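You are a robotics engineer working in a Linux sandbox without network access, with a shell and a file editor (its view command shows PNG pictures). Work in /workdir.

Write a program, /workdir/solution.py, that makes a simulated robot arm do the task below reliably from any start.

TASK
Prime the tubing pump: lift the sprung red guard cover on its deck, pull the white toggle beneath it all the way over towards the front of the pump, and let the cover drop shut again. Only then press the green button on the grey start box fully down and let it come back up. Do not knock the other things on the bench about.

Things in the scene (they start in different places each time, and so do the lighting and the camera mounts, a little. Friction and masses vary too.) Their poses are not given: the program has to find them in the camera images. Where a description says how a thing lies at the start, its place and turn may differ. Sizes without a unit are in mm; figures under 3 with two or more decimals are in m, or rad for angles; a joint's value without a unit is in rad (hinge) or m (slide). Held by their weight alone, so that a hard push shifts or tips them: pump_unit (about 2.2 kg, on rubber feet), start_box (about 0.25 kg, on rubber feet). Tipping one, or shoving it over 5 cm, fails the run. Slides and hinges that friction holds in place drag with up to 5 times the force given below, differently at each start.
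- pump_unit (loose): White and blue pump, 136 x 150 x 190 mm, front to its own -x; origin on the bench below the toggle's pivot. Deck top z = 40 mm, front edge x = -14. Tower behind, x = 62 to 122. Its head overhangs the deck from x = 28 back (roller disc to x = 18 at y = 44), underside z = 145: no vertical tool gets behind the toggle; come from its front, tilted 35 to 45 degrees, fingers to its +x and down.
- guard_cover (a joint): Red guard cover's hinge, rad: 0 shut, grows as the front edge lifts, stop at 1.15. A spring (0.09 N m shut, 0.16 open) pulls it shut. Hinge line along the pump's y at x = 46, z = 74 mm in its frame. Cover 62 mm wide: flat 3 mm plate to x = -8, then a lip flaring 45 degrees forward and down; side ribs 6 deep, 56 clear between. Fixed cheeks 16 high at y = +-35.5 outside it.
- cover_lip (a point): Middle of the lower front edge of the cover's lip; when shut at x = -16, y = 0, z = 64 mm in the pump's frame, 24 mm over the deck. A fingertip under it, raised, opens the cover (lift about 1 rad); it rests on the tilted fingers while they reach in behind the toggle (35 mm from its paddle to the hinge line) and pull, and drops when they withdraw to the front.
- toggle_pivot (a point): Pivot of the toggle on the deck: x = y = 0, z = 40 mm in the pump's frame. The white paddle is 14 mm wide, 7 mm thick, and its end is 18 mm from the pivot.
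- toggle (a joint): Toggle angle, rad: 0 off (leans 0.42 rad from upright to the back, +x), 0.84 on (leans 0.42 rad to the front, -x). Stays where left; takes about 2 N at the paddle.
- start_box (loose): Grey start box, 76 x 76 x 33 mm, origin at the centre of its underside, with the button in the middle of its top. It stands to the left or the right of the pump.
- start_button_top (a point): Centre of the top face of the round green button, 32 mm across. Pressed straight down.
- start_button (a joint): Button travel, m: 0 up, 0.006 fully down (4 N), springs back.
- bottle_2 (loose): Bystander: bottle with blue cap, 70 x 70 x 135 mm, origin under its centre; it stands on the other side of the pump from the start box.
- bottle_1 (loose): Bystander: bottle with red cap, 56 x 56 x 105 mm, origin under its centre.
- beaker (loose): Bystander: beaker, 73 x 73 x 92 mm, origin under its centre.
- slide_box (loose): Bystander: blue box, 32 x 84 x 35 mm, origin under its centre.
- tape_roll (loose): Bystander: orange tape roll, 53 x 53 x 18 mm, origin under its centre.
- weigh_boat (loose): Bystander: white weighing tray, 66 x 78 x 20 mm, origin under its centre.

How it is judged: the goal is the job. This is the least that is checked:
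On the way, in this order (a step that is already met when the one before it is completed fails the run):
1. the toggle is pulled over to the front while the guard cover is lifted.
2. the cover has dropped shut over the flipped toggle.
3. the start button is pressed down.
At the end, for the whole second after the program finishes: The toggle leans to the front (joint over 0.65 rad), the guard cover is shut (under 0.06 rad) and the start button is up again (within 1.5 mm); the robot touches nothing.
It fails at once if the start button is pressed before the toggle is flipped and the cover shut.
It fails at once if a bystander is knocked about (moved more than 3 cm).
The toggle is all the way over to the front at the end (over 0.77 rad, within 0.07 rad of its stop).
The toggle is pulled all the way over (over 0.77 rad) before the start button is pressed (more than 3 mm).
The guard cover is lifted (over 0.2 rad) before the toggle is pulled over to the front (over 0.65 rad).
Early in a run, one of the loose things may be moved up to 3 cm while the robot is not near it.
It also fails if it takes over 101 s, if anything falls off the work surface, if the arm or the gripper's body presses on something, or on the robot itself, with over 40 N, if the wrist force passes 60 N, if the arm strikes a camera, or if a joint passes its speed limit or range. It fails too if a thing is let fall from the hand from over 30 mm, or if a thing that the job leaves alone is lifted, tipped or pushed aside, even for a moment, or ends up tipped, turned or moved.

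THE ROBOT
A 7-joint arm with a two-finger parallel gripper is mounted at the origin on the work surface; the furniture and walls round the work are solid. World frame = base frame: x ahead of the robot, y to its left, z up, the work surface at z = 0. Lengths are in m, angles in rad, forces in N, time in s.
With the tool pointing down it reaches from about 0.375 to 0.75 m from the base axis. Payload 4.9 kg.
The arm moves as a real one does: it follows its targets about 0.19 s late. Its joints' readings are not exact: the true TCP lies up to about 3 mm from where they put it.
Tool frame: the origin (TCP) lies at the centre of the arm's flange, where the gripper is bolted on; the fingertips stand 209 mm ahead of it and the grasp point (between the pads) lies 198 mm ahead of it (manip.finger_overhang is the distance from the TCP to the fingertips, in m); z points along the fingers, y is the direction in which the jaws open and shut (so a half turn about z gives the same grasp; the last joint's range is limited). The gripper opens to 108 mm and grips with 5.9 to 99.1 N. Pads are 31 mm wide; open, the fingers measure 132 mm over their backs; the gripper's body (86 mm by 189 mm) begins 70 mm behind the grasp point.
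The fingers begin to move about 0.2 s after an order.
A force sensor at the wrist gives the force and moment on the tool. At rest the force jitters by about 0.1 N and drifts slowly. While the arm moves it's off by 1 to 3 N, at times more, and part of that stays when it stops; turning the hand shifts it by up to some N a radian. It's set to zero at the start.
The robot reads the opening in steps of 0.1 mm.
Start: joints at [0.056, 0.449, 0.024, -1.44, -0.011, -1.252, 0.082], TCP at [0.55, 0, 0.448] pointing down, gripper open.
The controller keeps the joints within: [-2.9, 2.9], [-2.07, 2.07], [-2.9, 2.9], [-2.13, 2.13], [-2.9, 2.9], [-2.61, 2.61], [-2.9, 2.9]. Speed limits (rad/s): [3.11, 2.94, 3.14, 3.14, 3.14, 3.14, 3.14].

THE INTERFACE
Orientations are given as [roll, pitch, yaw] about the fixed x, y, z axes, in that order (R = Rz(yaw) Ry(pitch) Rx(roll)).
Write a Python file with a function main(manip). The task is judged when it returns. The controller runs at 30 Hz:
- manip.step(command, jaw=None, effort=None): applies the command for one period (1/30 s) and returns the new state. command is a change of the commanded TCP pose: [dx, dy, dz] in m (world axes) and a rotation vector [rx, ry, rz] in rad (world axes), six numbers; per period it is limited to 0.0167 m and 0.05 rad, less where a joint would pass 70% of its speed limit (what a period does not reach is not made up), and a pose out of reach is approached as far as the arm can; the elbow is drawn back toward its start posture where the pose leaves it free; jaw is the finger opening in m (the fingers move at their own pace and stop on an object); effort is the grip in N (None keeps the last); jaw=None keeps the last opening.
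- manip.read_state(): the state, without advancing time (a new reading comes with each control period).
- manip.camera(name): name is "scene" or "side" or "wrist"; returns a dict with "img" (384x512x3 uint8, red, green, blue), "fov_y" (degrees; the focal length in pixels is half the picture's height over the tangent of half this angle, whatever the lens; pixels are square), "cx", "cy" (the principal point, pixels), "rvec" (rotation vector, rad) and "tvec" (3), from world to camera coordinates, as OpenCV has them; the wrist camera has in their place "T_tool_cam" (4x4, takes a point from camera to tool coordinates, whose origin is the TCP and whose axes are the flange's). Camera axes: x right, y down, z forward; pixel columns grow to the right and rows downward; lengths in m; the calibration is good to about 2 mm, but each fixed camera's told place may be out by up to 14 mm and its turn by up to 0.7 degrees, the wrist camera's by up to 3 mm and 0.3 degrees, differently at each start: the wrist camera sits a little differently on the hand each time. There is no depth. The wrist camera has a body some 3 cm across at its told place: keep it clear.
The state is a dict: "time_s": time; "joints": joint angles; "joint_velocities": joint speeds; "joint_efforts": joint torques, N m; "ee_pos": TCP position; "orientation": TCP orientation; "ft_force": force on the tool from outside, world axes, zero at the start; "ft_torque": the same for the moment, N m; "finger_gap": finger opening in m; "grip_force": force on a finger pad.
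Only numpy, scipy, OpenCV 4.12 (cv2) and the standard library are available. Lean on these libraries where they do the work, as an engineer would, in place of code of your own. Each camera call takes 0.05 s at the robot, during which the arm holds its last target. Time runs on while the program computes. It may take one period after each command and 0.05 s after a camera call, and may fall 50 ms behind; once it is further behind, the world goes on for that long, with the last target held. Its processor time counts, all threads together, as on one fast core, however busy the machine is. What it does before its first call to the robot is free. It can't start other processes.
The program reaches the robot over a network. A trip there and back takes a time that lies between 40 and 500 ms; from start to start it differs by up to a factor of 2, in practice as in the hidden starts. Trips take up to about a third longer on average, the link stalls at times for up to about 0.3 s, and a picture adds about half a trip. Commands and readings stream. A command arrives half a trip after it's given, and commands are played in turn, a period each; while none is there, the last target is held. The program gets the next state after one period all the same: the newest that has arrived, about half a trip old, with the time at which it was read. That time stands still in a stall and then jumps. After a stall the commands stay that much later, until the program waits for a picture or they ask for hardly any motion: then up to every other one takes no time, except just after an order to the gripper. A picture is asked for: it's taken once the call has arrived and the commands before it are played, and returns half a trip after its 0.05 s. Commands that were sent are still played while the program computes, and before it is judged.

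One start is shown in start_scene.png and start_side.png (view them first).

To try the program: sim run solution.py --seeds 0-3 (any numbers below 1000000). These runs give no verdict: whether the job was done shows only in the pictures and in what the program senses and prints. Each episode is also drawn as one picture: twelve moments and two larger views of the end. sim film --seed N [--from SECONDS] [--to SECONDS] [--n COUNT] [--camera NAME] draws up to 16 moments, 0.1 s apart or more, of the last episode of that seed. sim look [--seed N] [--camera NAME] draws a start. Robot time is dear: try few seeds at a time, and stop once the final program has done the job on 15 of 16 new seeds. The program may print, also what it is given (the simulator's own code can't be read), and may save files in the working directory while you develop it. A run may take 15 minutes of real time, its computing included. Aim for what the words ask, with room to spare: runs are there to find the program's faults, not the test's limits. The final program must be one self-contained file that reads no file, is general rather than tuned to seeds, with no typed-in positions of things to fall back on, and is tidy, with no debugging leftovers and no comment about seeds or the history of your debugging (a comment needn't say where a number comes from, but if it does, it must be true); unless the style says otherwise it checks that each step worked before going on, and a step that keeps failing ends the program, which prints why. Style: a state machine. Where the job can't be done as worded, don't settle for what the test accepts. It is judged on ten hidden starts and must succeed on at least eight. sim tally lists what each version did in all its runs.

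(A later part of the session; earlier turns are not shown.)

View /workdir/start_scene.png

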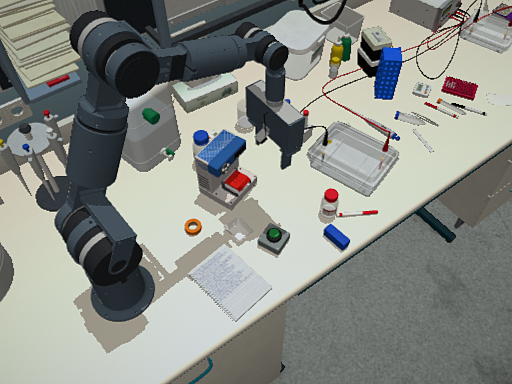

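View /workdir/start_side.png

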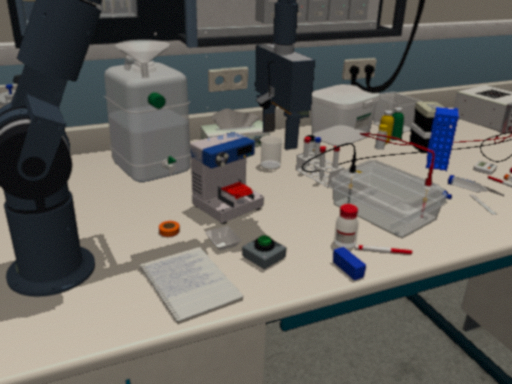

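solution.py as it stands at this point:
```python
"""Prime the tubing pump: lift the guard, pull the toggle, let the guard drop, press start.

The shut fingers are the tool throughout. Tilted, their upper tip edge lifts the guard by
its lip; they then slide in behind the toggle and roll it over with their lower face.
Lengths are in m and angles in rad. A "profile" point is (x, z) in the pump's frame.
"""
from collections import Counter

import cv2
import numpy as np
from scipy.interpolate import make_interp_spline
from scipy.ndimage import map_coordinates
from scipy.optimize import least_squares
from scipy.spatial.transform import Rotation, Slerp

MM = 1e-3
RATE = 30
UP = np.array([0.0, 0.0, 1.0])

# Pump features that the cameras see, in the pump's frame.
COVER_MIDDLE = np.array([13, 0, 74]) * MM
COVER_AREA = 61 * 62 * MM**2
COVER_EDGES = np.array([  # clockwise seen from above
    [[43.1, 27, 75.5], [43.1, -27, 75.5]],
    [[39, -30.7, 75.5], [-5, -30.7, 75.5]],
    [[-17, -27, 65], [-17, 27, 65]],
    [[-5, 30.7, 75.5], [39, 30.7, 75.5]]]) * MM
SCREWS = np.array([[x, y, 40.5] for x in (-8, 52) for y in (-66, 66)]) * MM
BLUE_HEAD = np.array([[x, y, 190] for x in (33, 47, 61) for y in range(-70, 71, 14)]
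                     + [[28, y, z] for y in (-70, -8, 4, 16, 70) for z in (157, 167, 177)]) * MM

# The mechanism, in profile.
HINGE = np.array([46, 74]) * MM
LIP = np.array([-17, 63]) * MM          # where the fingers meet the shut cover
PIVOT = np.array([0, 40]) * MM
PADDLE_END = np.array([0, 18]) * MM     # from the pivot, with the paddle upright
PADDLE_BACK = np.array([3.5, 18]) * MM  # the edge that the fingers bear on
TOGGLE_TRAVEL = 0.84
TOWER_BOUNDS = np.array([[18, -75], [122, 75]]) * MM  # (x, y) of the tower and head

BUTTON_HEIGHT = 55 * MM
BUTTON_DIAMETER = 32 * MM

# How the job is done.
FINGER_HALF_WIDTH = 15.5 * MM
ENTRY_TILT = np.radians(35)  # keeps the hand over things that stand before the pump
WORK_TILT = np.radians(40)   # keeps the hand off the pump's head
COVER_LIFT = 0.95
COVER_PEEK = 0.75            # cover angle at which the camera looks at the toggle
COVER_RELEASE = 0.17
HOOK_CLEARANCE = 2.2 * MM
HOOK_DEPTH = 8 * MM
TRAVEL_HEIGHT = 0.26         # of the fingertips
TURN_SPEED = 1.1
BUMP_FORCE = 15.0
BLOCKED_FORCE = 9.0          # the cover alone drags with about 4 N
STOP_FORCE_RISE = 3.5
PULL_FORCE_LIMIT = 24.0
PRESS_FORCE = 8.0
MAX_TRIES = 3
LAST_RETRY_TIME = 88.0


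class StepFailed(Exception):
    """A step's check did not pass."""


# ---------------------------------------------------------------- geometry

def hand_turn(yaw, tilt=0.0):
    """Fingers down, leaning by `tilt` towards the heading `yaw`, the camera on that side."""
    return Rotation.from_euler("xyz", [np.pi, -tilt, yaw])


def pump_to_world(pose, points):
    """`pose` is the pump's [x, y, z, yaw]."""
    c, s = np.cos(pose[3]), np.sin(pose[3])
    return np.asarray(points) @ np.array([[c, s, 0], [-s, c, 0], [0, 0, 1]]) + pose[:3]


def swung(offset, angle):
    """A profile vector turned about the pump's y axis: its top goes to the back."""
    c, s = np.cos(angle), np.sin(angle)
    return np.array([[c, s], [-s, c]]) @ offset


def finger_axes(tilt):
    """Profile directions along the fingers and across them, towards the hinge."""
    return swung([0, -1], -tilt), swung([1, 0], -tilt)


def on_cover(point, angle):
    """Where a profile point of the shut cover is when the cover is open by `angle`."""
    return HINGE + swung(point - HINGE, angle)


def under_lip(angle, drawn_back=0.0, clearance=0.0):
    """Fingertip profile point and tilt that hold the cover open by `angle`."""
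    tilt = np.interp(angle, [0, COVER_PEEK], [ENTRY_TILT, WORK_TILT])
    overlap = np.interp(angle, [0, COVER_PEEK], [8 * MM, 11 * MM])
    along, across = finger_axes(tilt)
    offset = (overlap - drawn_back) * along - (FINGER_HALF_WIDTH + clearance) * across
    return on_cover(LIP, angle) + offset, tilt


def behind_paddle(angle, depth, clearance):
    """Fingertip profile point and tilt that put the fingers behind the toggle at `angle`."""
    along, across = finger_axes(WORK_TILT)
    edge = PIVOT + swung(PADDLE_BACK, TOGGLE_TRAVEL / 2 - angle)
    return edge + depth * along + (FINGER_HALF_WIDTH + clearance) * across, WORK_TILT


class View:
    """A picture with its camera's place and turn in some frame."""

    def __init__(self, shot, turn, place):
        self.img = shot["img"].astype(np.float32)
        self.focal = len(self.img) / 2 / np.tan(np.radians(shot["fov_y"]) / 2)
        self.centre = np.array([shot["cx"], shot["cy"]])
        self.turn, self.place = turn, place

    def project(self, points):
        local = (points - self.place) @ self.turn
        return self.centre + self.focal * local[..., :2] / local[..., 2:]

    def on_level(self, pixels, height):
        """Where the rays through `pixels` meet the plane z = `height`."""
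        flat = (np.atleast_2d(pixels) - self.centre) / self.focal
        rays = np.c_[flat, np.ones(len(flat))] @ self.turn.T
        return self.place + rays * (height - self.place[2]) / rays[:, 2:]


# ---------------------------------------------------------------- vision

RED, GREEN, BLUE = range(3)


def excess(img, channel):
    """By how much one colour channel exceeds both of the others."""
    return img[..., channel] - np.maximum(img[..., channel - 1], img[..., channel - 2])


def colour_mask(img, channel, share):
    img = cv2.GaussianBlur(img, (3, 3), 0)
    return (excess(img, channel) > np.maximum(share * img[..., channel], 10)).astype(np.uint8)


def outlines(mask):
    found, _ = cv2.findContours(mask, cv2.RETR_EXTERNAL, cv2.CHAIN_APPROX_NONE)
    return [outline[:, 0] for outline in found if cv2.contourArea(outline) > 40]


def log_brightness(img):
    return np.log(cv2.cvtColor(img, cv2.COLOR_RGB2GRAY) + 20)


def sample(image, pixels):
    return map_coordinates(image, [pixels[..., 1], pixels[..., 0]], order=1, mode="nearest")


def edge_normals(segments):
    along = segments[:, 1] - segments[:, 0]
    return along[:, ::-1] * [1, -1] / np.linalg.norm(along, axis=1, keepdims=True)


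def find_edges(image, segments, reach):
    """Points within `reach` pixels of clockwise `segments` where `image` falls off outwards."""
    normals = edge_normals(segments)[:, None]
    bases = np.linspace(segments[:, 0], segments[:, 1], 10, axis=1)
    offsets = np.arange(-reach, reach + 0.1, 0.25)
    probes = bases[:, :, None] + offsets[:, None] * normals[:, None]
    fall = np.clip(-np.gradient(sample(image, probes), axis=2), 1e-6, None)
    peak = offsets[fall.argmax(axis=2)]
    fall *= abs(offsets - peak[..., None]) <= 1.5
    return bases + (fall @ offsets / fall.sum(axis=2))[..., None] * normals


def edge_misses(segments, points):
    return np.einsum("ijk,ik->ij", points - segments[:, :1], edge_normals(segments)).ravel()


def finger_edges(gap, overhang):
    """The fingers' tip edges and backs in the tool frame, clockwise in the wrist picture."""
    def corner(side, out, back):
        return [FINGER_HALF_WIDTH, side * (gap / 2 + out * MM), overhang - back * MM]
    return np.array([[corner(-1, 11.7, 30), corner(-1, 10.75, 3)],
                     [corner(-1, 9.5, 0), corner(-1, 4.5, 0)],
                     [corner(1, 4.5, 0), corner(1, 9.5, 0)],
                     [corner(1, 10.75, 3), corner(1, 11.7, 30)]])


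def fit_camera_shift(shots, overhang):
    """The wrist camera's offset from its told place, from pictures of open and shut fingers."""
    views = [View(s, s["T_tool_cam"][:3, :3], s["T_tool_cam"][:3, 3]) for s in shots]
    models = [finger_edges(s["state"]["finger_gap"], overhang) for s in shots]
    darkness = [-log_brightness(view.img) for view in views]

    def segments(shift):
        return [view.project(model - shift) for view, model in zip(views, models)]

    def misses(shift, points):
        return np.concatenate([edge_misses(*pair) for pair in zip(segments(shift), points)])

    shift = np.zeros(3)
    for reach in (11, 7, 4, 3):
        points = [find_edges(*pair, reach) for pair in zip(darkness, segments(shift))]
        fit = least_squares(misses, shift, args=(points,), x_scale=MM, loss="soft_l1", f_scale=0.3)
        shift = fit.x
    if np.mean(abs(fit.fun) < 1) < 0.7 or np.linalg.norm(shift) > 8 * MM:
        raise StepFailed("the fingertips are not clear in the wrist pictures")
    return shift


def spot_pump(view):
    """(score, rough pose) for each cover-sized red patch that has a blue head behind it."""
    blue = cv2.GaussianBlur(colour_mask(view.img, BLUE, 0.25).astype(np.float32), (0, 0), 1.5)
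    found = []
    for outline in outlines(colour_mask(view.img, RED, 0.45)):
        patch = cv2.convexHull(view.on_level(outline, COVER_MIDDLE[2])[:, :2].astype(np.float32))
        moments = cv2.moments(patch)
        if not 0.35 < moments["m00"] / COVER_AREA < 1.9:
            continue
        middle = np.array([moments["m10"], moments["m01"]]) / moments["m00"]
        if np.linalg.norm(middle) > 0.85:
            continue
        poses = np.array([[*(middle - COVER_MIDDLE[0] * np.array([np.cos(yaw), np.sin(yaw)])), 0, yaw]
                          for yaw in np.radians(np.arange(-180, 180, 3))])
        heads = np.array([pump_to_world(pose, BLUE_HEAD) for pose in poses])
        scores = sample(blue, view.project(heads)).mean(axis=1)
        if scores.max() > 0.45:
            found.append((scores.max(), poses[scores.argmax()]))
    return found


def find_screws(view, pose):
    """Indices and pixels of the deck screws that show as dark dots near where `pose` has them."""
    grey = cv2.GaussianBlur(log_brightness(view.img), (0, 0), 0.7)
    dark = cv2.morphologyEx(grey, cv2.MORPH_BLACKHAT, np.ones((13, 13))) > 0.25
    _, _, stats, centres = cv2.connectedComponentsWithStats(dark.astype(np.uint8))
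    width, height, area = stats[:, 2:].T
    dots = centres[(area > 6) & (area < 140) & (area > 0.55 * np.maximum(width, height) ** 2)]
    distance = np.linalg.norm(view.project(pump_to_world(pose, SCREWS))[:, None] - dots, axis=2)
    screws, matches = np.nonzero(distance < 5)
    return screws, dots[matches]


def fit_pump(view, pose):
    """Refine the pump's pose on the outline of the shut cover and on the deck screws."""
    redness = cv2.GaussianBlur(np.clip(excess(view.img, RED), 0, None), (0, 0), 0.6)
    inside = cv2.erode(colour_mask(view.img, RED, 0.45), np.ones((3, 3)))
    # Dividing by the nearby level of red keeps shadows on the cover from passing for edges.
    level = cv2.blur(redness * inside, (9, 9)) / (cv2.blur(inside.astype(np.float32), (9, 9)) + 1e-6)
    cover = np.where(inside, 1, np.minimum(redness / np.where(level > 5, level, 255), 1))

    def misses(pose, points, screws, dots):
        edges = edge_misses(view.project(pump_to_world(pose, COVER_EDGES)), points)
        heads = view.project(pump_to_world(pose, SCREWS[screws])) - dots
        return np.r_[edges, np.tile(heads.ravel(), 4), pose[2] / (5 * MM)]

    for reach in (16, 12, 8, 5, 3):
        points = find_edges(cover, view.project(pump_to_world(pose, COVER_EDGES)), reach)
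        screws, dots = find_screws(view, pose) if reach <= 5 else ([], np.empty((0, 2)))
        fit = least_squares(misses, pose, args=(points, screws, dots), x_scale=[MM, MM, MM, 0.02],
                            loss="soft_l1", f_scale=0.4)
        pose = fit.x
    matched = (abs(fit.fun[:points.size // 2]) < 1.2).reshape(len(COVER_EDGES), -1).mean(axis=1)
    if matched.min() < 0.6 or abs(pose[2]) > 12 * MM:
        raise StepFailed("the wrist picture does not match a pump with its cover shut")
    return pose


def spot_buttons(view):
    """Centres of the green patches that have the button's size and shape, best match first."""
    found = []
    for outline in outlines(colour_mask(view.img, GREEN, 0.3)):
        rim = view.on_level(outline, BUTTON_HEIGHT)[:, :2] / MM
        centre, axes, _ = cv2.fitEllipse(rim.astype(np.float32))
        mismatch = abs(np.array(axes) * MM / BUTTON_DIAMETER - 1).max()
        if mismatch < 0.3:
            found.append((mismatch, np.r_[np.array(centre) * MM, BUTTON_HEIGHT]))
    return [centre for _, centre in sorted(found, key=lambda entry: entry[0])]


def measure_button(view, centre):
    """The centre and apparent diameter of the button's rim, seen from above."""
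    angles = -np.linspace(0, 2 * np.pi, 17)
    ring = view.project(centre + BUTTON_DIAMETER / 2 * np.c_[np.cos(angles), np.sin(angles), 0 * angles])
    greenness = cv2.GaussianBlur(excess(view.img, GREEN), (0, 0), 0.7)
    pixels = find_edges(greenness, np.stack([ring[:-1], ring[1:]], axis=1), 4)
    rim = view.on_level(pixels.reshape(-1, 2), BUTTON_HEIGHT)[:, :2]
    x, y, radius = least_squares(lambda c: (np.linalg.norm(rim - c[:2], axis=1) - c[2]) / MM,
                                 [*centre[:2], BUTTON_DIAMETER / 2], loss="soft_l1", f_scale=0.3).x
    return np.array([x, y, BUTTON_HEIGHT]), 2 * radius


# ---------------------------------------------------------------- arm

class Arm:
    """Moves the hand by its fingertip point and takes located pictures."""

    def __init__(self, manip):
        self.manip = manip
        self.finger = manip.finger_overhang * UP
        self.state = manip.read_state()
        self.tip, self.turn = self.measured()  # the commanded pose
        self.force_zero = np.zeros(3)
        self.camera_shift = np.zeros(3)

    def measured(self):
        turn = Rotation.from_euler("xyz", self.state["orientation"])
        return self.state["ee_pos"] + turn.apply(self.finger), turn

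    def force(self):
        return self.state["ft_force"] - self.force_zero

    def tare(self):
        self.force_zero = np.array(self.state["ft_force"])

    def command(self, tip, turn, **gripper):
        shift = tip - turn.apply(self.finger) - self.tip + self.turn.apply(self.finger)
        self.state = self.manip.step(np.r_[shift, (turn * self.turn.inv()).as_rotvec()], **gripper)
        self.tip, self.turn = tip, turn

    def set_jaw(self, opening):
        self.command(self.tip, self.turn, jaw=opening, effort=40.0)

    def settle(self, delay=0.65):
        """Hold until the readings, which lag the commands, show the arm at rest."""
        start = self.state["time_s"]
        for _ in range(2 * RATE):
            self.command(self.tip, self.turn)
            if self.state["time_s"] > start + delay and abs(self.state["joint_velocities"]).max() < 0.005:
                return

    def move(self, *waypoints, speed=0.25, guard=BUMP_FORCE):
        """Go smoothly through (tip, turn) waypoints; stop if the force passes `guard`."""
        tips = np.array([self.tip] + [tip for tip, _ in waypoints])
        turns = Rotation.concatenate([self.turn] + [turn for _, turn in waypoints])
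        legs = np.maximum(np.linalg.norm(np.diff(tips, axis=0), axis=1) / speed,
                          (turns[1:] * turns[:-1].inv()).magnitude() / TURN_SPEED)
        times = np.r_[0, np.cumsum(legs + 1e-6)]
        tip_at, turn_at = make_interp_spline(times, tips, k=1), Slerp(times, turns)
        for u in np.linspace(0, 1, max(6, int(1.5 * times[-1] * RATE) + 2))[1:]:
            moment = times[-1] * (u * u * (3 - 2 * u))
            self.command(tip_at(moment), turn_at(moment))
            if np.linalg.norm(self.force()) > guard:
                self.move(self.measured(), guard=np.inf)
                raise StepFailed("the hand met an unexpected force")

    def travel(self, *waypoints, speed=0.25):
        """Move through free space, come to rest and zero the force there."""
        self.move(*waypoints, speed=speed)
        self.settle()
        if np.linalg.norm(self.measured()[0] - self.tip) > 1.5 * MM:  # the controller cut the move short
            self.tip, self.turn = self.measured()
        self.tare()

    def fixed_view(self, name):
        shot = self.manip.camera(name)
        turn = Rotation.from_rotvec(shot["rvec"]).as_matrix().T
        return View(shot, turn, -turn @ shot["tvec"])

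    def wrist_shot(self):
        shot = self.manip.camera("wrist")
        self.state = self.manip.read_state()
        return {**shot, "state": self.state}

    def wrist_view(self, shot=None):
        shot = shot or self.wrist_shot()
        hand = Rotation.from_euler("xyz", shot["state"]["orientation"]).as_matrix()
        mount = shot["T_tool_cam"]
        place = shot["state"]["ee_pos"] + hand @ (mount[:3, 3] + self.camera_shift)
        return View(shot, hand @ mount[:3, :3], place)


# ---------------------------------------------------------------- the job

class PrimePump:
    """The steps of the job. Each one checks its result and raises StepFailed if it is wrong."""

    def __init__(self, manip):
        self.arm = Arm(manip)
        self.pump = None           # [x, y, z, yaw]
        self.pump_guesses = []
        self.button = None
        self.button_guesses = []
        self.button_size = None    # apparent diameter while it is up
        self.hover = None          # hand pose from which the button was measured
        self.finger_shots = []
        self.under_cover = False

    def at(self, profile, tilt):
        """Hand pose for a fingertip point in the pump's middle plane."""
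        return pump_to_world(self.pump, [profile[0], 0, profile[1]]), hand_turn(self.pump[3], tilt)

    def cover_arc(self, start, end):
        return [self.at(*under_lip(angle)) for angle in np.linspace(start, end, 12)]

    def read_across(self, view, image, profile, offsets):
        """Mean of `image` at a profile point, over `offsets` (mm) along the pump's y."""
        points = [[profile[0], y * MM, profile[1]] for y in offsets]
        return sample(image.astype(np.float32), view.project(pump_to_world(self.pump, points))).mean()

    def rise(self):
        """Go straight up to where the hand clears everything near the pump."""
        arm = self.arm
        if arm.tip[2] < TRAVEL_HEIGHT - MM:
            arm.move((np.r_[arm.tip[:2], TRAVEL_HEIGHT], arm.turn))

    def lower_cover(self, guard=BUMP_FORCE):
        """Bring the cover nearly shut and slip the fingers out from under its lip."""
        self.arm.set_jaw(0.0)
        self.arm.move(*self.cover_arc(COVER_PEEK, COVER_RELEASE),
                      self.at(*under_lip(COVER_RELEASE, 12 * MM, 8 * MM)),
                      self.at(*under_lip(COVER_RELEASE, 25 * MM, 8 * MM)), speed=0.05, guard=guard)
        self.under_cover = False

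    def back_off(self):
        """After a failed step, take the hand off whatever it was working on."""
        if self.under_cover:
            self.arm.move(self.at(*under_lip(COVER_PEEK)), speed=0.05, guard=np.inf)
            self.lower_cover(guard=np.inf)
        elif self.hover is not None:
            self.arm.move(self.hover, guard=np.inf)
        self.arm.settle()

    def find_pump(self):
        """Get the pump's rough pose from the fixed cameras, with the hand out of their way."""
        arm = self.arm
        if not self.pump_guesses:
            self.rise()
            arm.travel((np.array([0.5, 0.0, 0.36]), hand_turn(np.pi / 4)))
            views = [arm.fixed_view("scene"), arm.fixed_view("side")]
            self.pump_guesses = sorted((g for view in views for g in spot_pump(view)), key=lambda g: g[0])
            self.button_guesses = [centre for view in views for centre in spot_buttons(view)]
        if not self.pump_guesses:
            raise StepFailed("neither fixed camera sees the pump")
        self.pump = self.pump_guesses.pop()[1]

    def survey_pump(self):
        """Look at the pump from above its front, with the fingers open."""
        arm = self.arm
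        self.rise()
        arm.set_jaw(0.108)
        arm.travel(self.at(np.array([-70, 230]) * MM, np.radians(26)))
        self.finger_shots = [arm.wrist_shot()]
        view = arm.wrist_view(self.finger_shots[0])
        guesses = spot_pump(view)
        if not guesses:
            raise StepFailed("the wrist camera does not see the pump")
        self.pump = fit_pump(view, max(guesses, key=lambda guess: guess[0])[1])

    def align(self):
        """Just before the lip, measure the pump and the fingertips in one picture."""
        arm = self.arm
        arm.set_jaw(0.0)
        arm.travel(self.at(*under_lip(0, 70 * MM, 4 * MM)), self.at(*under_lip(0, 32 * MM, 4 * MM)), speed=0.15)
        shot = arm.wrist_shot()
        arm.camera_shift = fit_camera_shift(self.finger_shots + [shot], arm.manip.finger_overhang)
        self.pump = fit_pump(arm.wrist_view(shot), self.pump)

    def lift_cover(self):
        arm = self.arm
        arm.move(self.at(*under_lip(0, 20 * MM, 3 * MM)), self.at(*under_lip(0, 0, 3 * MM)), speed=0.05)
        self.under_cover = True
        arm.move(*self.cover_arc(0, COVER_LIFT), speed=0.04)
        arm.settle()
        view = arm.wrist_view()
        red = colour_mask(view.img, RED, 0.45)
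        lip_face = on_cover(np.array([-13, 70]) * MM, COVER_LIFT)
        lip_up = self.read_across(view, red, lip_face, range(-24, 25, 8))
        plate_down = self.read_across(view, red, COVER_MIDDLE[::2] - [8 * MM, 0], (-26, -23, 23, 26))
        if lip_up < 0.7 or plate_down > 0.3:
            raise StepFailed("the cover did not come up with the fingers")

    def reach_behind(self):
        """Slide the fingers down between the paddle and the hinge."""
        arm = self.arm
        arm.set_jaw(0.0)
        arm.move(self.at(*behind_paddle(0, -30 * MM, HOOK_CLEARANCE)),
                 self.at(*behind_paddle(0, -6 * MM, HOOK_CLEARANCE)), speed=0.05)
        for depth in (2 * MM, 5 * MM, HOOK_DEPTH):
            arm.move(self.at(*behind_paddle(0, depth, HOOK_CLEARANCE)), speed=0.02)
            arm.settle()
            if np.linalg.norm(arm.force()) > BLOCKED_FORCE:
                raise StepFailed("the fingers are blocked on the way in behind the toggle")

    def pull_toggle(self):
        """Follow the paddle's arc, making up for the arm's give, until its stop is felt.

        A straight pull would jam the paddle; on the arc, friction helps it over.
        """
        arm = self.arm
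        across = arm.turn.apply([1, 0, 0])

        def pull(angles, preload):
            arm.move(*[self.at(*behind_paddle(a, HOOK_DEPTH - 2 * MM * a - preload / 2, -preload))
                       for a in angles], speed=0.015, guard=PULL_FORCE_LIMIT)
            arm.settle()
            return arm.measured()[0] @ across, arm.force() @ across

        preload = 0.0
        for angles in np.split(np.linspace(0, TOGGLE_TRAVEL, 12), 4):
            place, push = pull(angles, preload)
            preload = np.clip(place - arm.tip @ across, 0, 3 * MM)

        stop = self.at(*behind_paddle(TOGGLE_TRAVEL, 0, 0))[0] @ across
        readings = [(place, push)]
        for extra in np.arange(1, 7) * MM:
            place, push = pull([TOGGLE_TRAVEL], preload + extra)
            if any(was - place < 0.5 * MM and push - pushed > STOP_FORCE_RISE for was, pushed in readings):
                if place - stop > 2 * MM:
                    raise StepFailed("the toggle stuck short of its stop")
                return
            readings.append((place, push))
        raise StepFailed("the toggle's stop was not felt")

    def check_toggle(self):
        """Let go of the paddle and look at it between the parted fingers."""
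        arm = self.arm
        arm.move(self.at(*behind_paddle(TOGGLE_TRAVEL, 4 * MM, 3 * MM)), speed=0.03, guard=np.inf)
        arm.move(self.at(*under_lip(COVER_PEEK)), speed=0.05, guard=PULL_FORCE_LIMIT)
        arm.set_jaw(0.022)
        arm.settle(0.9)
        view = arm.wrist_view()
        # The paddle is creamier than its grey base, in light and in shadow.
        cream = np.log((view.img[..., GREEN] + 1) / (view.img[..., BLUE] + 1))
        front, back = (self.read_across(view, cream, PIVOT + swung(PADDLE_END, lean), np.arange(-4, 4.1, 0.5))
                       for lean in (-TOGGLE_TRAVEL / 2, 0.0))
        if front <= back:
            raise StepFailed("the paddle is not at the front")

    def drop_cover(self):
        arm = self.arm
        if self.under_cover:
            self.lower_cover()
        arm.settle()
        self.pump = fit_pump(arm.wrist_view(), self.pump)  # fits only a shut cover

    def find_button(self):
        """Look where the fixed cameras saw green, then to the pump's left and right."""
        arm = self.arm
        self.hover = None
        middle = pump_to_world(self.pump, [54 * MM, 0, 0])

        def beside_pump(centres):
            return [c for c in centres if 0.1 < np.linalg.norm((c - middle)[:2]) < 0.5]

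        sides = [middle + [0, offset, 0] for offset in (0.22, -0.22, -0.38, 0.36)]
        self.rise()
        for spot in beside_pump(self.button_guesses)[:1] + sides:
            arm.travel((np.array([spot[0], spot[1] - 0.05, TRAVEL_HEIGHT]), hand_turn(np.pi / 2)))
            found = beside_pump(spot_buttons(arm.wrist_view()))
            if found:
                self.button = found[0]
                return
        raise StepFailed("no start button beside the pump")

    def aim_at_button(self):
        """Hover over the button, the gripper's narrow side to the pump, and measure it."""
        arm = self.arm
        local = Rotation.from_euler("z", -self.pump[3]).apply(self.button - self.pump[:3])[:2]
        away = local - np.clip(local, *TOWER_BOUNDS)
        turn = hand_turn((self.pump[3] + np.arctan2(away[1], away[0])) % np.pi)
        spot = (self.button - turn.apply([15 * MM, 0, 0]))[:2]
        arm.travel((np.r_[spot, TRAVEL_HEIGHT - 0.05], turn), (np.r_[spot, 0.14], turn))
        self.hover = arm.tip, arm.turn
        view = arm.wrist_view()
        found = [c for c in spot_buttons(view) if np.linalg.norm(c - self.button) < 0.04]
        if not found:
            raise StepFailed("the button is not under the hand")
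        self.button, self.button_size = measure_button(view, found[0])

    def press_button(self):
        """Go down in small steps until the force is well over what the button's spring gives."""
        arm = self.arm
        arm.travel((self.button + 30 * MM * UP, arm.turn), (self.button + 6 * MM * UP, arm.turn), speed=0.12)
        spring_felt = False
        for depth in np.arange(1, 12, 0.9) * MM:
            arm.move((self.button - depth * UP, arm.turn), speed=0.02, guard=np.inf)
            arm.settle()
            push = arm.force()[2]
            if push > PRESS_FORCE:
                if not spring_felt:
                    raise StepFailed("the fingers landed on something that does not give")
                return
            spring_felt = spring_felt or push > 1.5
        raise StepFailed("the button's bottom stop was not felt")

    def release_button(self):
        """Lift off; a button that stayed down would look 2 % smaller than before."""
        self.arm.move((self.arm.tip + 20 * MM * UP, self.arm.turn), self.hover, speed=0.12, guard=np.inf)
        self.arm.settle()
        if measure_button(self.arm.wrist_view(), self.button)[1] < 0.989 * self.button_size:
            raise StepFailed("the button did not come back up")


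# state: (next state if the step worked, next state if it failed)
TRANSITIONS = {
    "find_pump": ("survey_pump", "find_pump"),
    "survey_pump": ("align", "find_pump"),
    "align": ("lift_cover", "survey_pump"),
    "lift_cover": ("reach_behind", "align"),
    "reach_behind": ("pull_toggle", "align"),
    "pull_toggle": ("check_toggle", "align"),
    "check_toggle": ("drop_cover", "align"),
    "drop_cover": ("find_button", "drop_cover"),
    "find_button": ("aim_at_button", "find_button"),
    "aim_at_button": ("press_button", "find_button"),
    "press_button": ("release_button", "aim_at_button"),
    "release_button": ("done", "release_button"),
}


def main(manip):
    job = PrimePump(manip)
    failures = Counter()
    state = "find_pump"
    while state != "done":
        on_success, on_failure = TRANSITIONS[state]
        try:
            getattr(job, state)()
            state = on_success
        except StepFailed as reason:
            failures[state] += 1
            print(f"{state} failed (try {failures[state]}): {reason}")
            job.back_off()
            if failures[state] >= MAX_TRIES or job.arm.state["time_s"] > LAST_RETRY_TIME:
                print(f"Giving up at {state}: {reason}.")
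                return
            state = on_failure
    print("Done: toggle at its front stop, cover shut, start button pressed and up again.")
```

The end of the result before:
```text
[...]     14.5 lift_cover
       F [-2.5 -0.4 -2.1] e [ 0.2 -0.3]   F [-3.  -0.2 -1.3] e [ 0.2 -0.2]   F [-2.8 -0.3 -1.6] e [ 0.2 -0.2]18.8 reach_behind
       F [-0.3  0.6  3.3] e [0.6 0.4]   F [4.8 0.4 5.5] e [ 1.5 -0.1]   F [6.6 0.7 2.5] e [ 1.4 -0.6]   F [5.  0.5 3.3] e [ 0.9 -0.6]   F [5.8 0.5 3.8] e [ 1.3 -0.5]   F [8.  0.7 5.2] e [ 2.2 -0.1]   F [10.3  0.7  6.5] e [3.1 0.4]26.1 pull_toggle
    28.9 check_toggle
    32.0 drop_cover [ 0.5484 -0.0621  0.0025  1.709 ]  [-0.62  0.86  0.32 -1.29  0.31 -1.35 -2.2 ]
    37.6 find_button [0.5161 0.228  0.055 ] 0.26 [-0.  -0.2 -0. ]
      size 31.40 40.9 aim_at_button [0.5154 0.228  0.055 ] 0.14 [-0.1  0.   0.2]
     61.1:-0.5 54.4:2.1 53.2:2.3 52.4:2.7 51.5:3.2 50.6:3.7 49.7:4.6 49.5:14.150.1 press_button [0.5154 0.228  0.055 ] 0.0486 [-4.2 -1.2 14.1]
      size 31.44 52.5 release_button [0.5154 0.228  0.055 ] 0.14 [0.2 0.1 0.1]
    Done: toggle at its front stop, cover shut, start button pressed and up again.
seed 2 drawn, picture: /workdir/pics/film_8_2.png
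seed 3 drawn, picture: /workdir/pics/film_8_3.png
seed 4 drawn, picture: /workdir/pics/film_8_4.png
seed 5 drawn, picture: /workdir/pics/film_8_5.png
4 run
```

```bash
cd /workdir; cat > t3.py <<'E'
from solution import *
import pickle,sys
np.set_printoptions(precision=3,suppress=True)
rows=[]
for f in sys.argv[1:]:
    L=pickle.load(open(f,'rb')); row=[]
    for i,(n,d) in enumerate(L):
        if n=='pump': continue
        pose=next(p for m,p in L[i:] if m=='pump')
        v=View.__new__(View); v.__dict__=dict(d,img=d['img'].astype('f4')); j=PrimePump.__new__(PrimePump); j.pump=pose
        if n in('survey_pump','align','aim_at_button'): row.append(d['img'][:290,60:480,::-1])
        if n in('survey_pump','align','drop_cover'): print(n,len(find_screws(v,pose)[0]),[(round(float(s),2),round(p[3]-pose[3],2)) for s,p in spot_pump(v)] if n[0]=='s' else '',end=' ')
        if n=='check_toggle':
            cream=np.log((v.img[...,1]+1)/(v.img[...,2]+1))
            print(np.array([j.read_across(v,cream,PIVOT+swung(PADDLE_END,l),np.arange(-4,4.1,.5)) for l in (-.82,-.72,-.62,-.52,-.42,-.3,-.2,-.1,0,.1,.2,.3,.42)]),end=' ')
            c=v.project(pump_to_world(pose,[0,0,.04])).astype(int); x0,y0=c-29;k=5
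            im=cv2.resize(d['img'][y0:y0+58,x0:x0+58,::-1],None,fx=k,fy=k,interpolation=cv2.INTER_CUBIC); t=-.42
            pts=np.array([[u*np.cos(t)+18*np.sin(t),y,40-u*np.sin(t)+18*np.cos(t)] for u in(-3.5,3.5) for y in (-7,7)])*MM
            for p in v.project(pump_to_world(pose,pts)): cv2.circle(im,(int((p[0]-x0+.5)*k),int((p[1]-y0+.5)*k)),2,(0,0,255),-1)
            row.append(im)
    print(); rows.append(np.hstack(row))
w=max(r.shape[1] for r in rows)
cv2.imwrite('m.png',np.vstack([np.pad(r,((0,0),(0,w-r.shape[1]),(0,0))) for r in rows]))
E
python3 t3.py d/r_*.pkl
```

View /workdir/m.png

View /workdir/pics/film_8_5.png

```bash
cd /workdir; sim film --seed 5 --from 9 --to 33 --n 12 --camera side
```

```text
survey_pump 4 [(0.95, np.float64(0.03))] align 4  [-0.075 -0.072 -0.062  0.01   0.017  0.015 -0.009 -0.074 -0.075 -0.073
 -0.07   0.024  0.046] drop_cover 4  
survey_pump 4 [(0.94, np.float64(-0.01))] align 4  [-0.036 -0.035 -0.022  0.052  0.054  0.054  0.036 -0.037 -0.042 -0.042
 -0.041  0.029  0.055] drop_cover 4  
survey_pump 2 [(0.94, np.float64(0.04))] align 3  [-0.01  -0.01  -0.011  0.032  0.026  0.025  0.021 -0.009 -0.016 -0.015
 -0.016  0.008  0.016] drop_cover 3  
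survey_pump 4 [(0.96, np.float64(0.02))] align 4  [-0.036 -0.037 -0.033  0.034 -0.003 -0.009  0.011 -0.04  -0.04  -0.045
 -0.031  0.046  0.076] drop_cover 4
```

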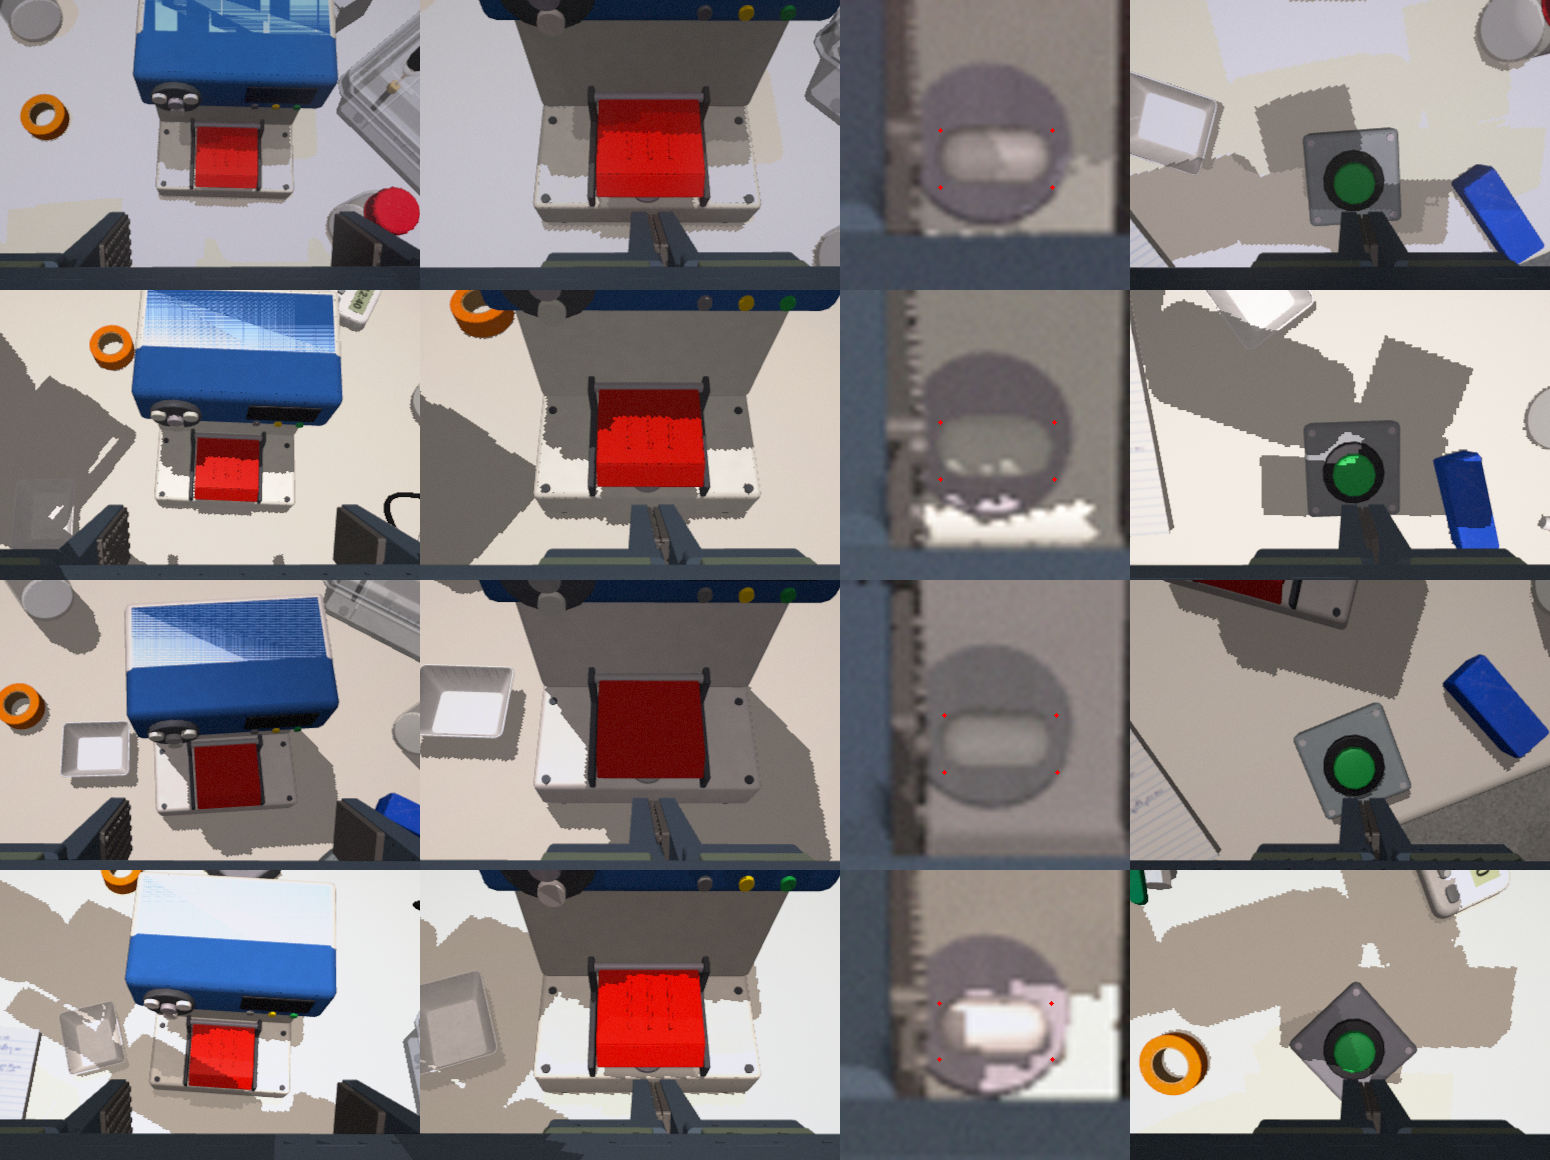

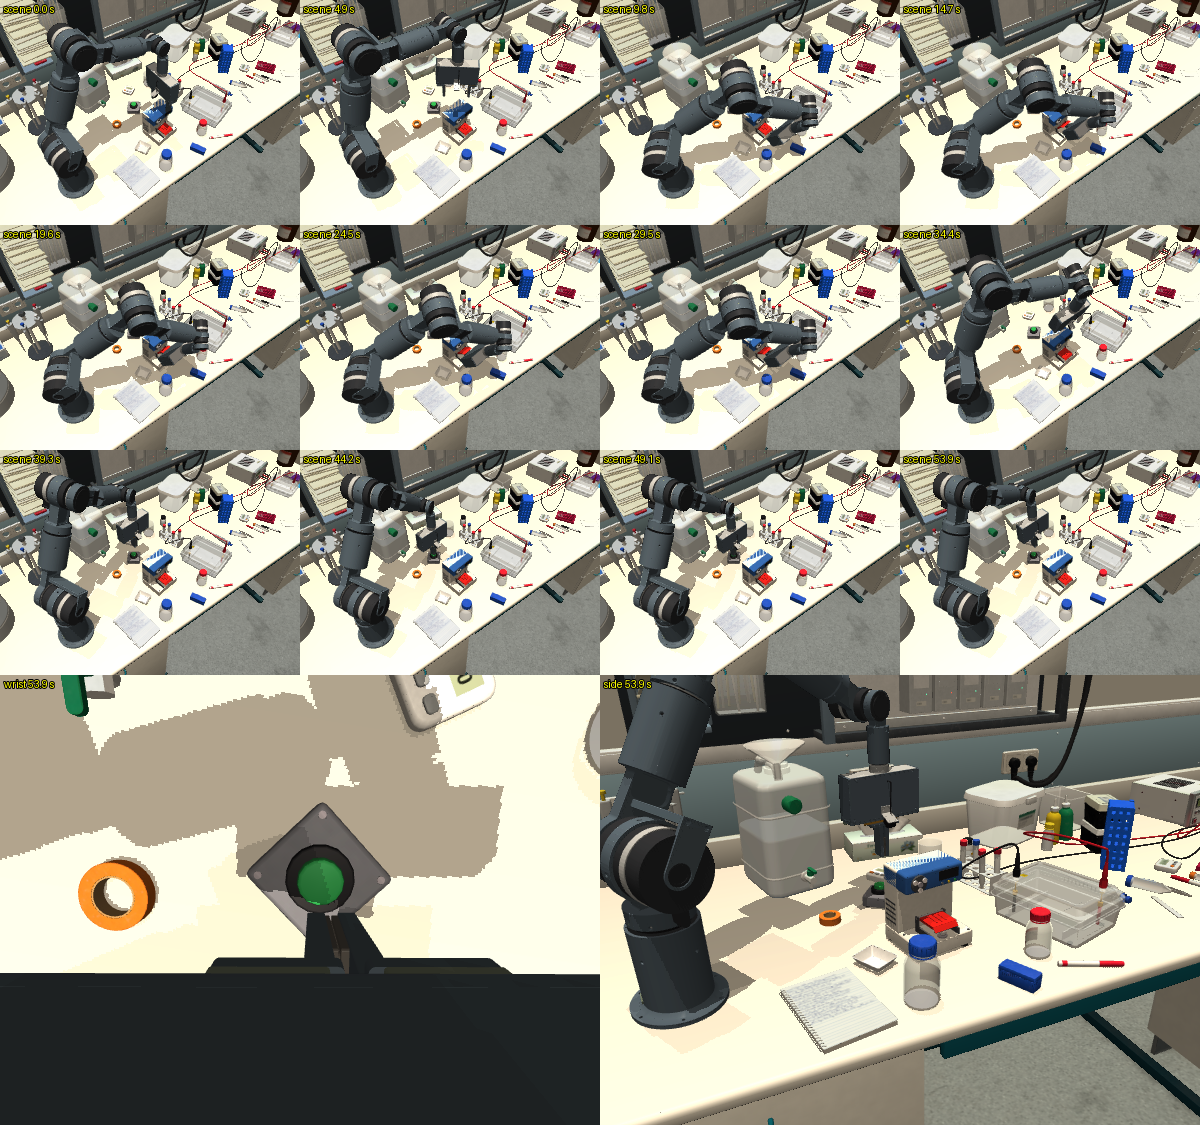

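```text
picture: /workdir/pics/part_0_5.png
```

View /workdir/pics/part_0_5.png

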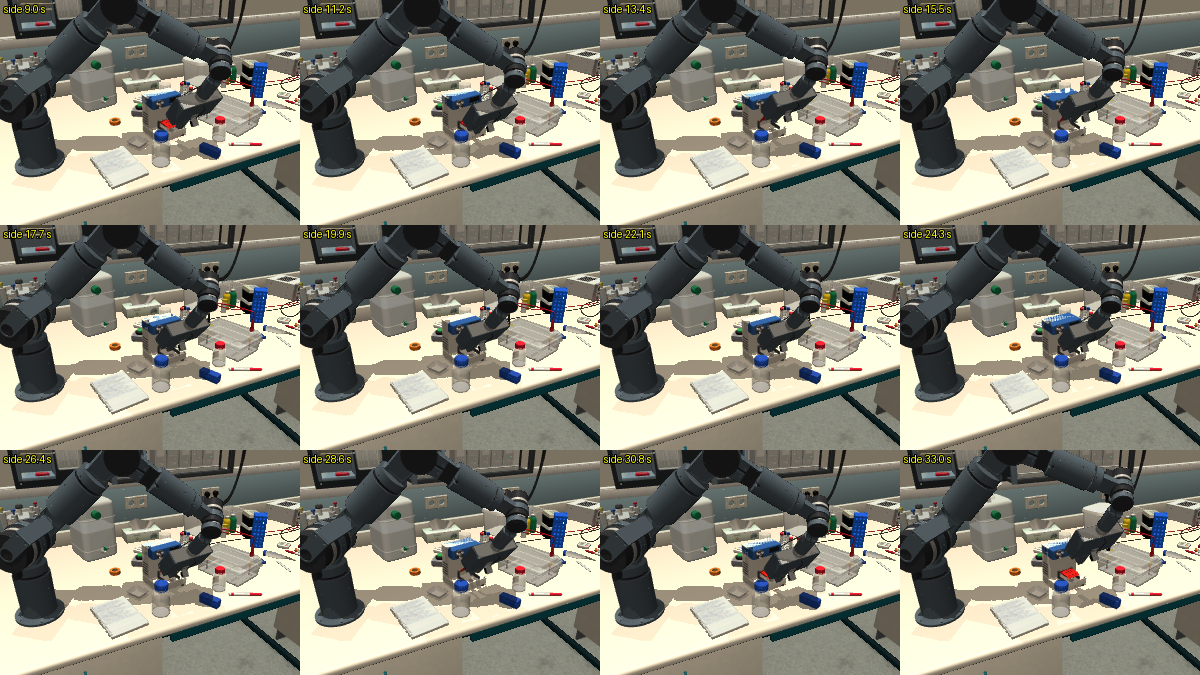

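```bash
cd /workdir; python3 - <<'E'
s=open('solution.py').read()
def rep(a,b):
    global s
    assert s.count(a)==1,a; s=s.replace(a,b)
i=s.index("    def lower_cover("); j=s.index("    def find_pump(")
s=s[:i]+'''    def back_off(self):
        """After a failed step, draw the fingers back along their own length."""
        arm = self.arm
        if arm.tip[2] < 0.13:
            arm.move((arm.tip - arm.turn.apply(80 * MM * UP), arm.turn), speed=0.05, guard=np.inf)
        arm.settle()
        arm.tare()

'''+s[j:]
rep("        self.under_cover = False\n","")
rep("        self.under_cover = True\n","")
rep("        self.hover = None\n        middle","        middle")
i=s.index("    def drop_cover("); j=s.index("    def find_button(")
s=s[:i]+'''    def drop_cover(self):
        """Bring the cover nearly shut and slip the fingers out from under its lip."""
        self.arm.set_jaw(0.0)
        self.arm.move(*self.cover_arc(COVER_PEEK, COVER_RELEASE),
                      self.at(*under_lip(COVER_RELEASE, 12 * MM, 8 * MM)),
                      self.at(*under_lip(COVER_RELEASE, 25 * MM, 8 * MM)), speed=0.05)

    def check_cover(self):
        """The pump's model fits the picture only if the cover is shut."""
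        self.arm.settle()
        self.pump = fit_pump(self.arm.wrist_view(), self.pump)

'''+s[j:]
rep('''    "drop_cover": ("find_button", "drop_cover"),
''','''    "drop_cover": ("check_cover", "align"),
    "check_cover": ("find_button", "check_cover"),
''')
rep('''        # The paddle is creamier than its grey base, in light and in shadow.
        cream = np.log((view.img[..., GREEN] + 1) / (view.img[..., BLUE] + 1))
''','''        # The paddle is creamier than its grey base, in light and in shadow, or else overexposed.
        green, blue = view.img[..., GREEN], view.img[..., BLUE]
        cream = np.log((green + 1) / (blue + 1)) + 0.1 * (green > 248)
''')
rep("if front <= back:","if front - back < 0.01:")
rep("np.arange(1, 12, 0.9)","np.arange(1, 11, 0.7)")
rep('''    def lift_cover(self):
''','''    def lift_cover(self):
        """Slip the fingertips under the lip and follow its arc up."""
''')
rep('''"""The steps of the job. Each one checks its result and raises StepFailed if it is wrong."""''','''"""The states of the job, one method each; a state whose check fails raises StepFailed."""''')
open('solution.py','w').write(s)
E
for s in $(seq 10 45); do cp $(sim look --seed $s | awk '{print $2}') d/l_$s.png; done; python3 -c "
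import cv2,numpy as np
im=[cv2.putText(cv2.imread(f'd/l_{i}.png')[80:310,140:400].copy(),str(i),(5,220),0,.7,(0,0,255),2) for i in range(10,46)]
cv2.imwrite('m.png',np.vstack([np.hstack(im[i:i+6]) for i in range(0,36,6)]))"
```

View /workdir/m.png

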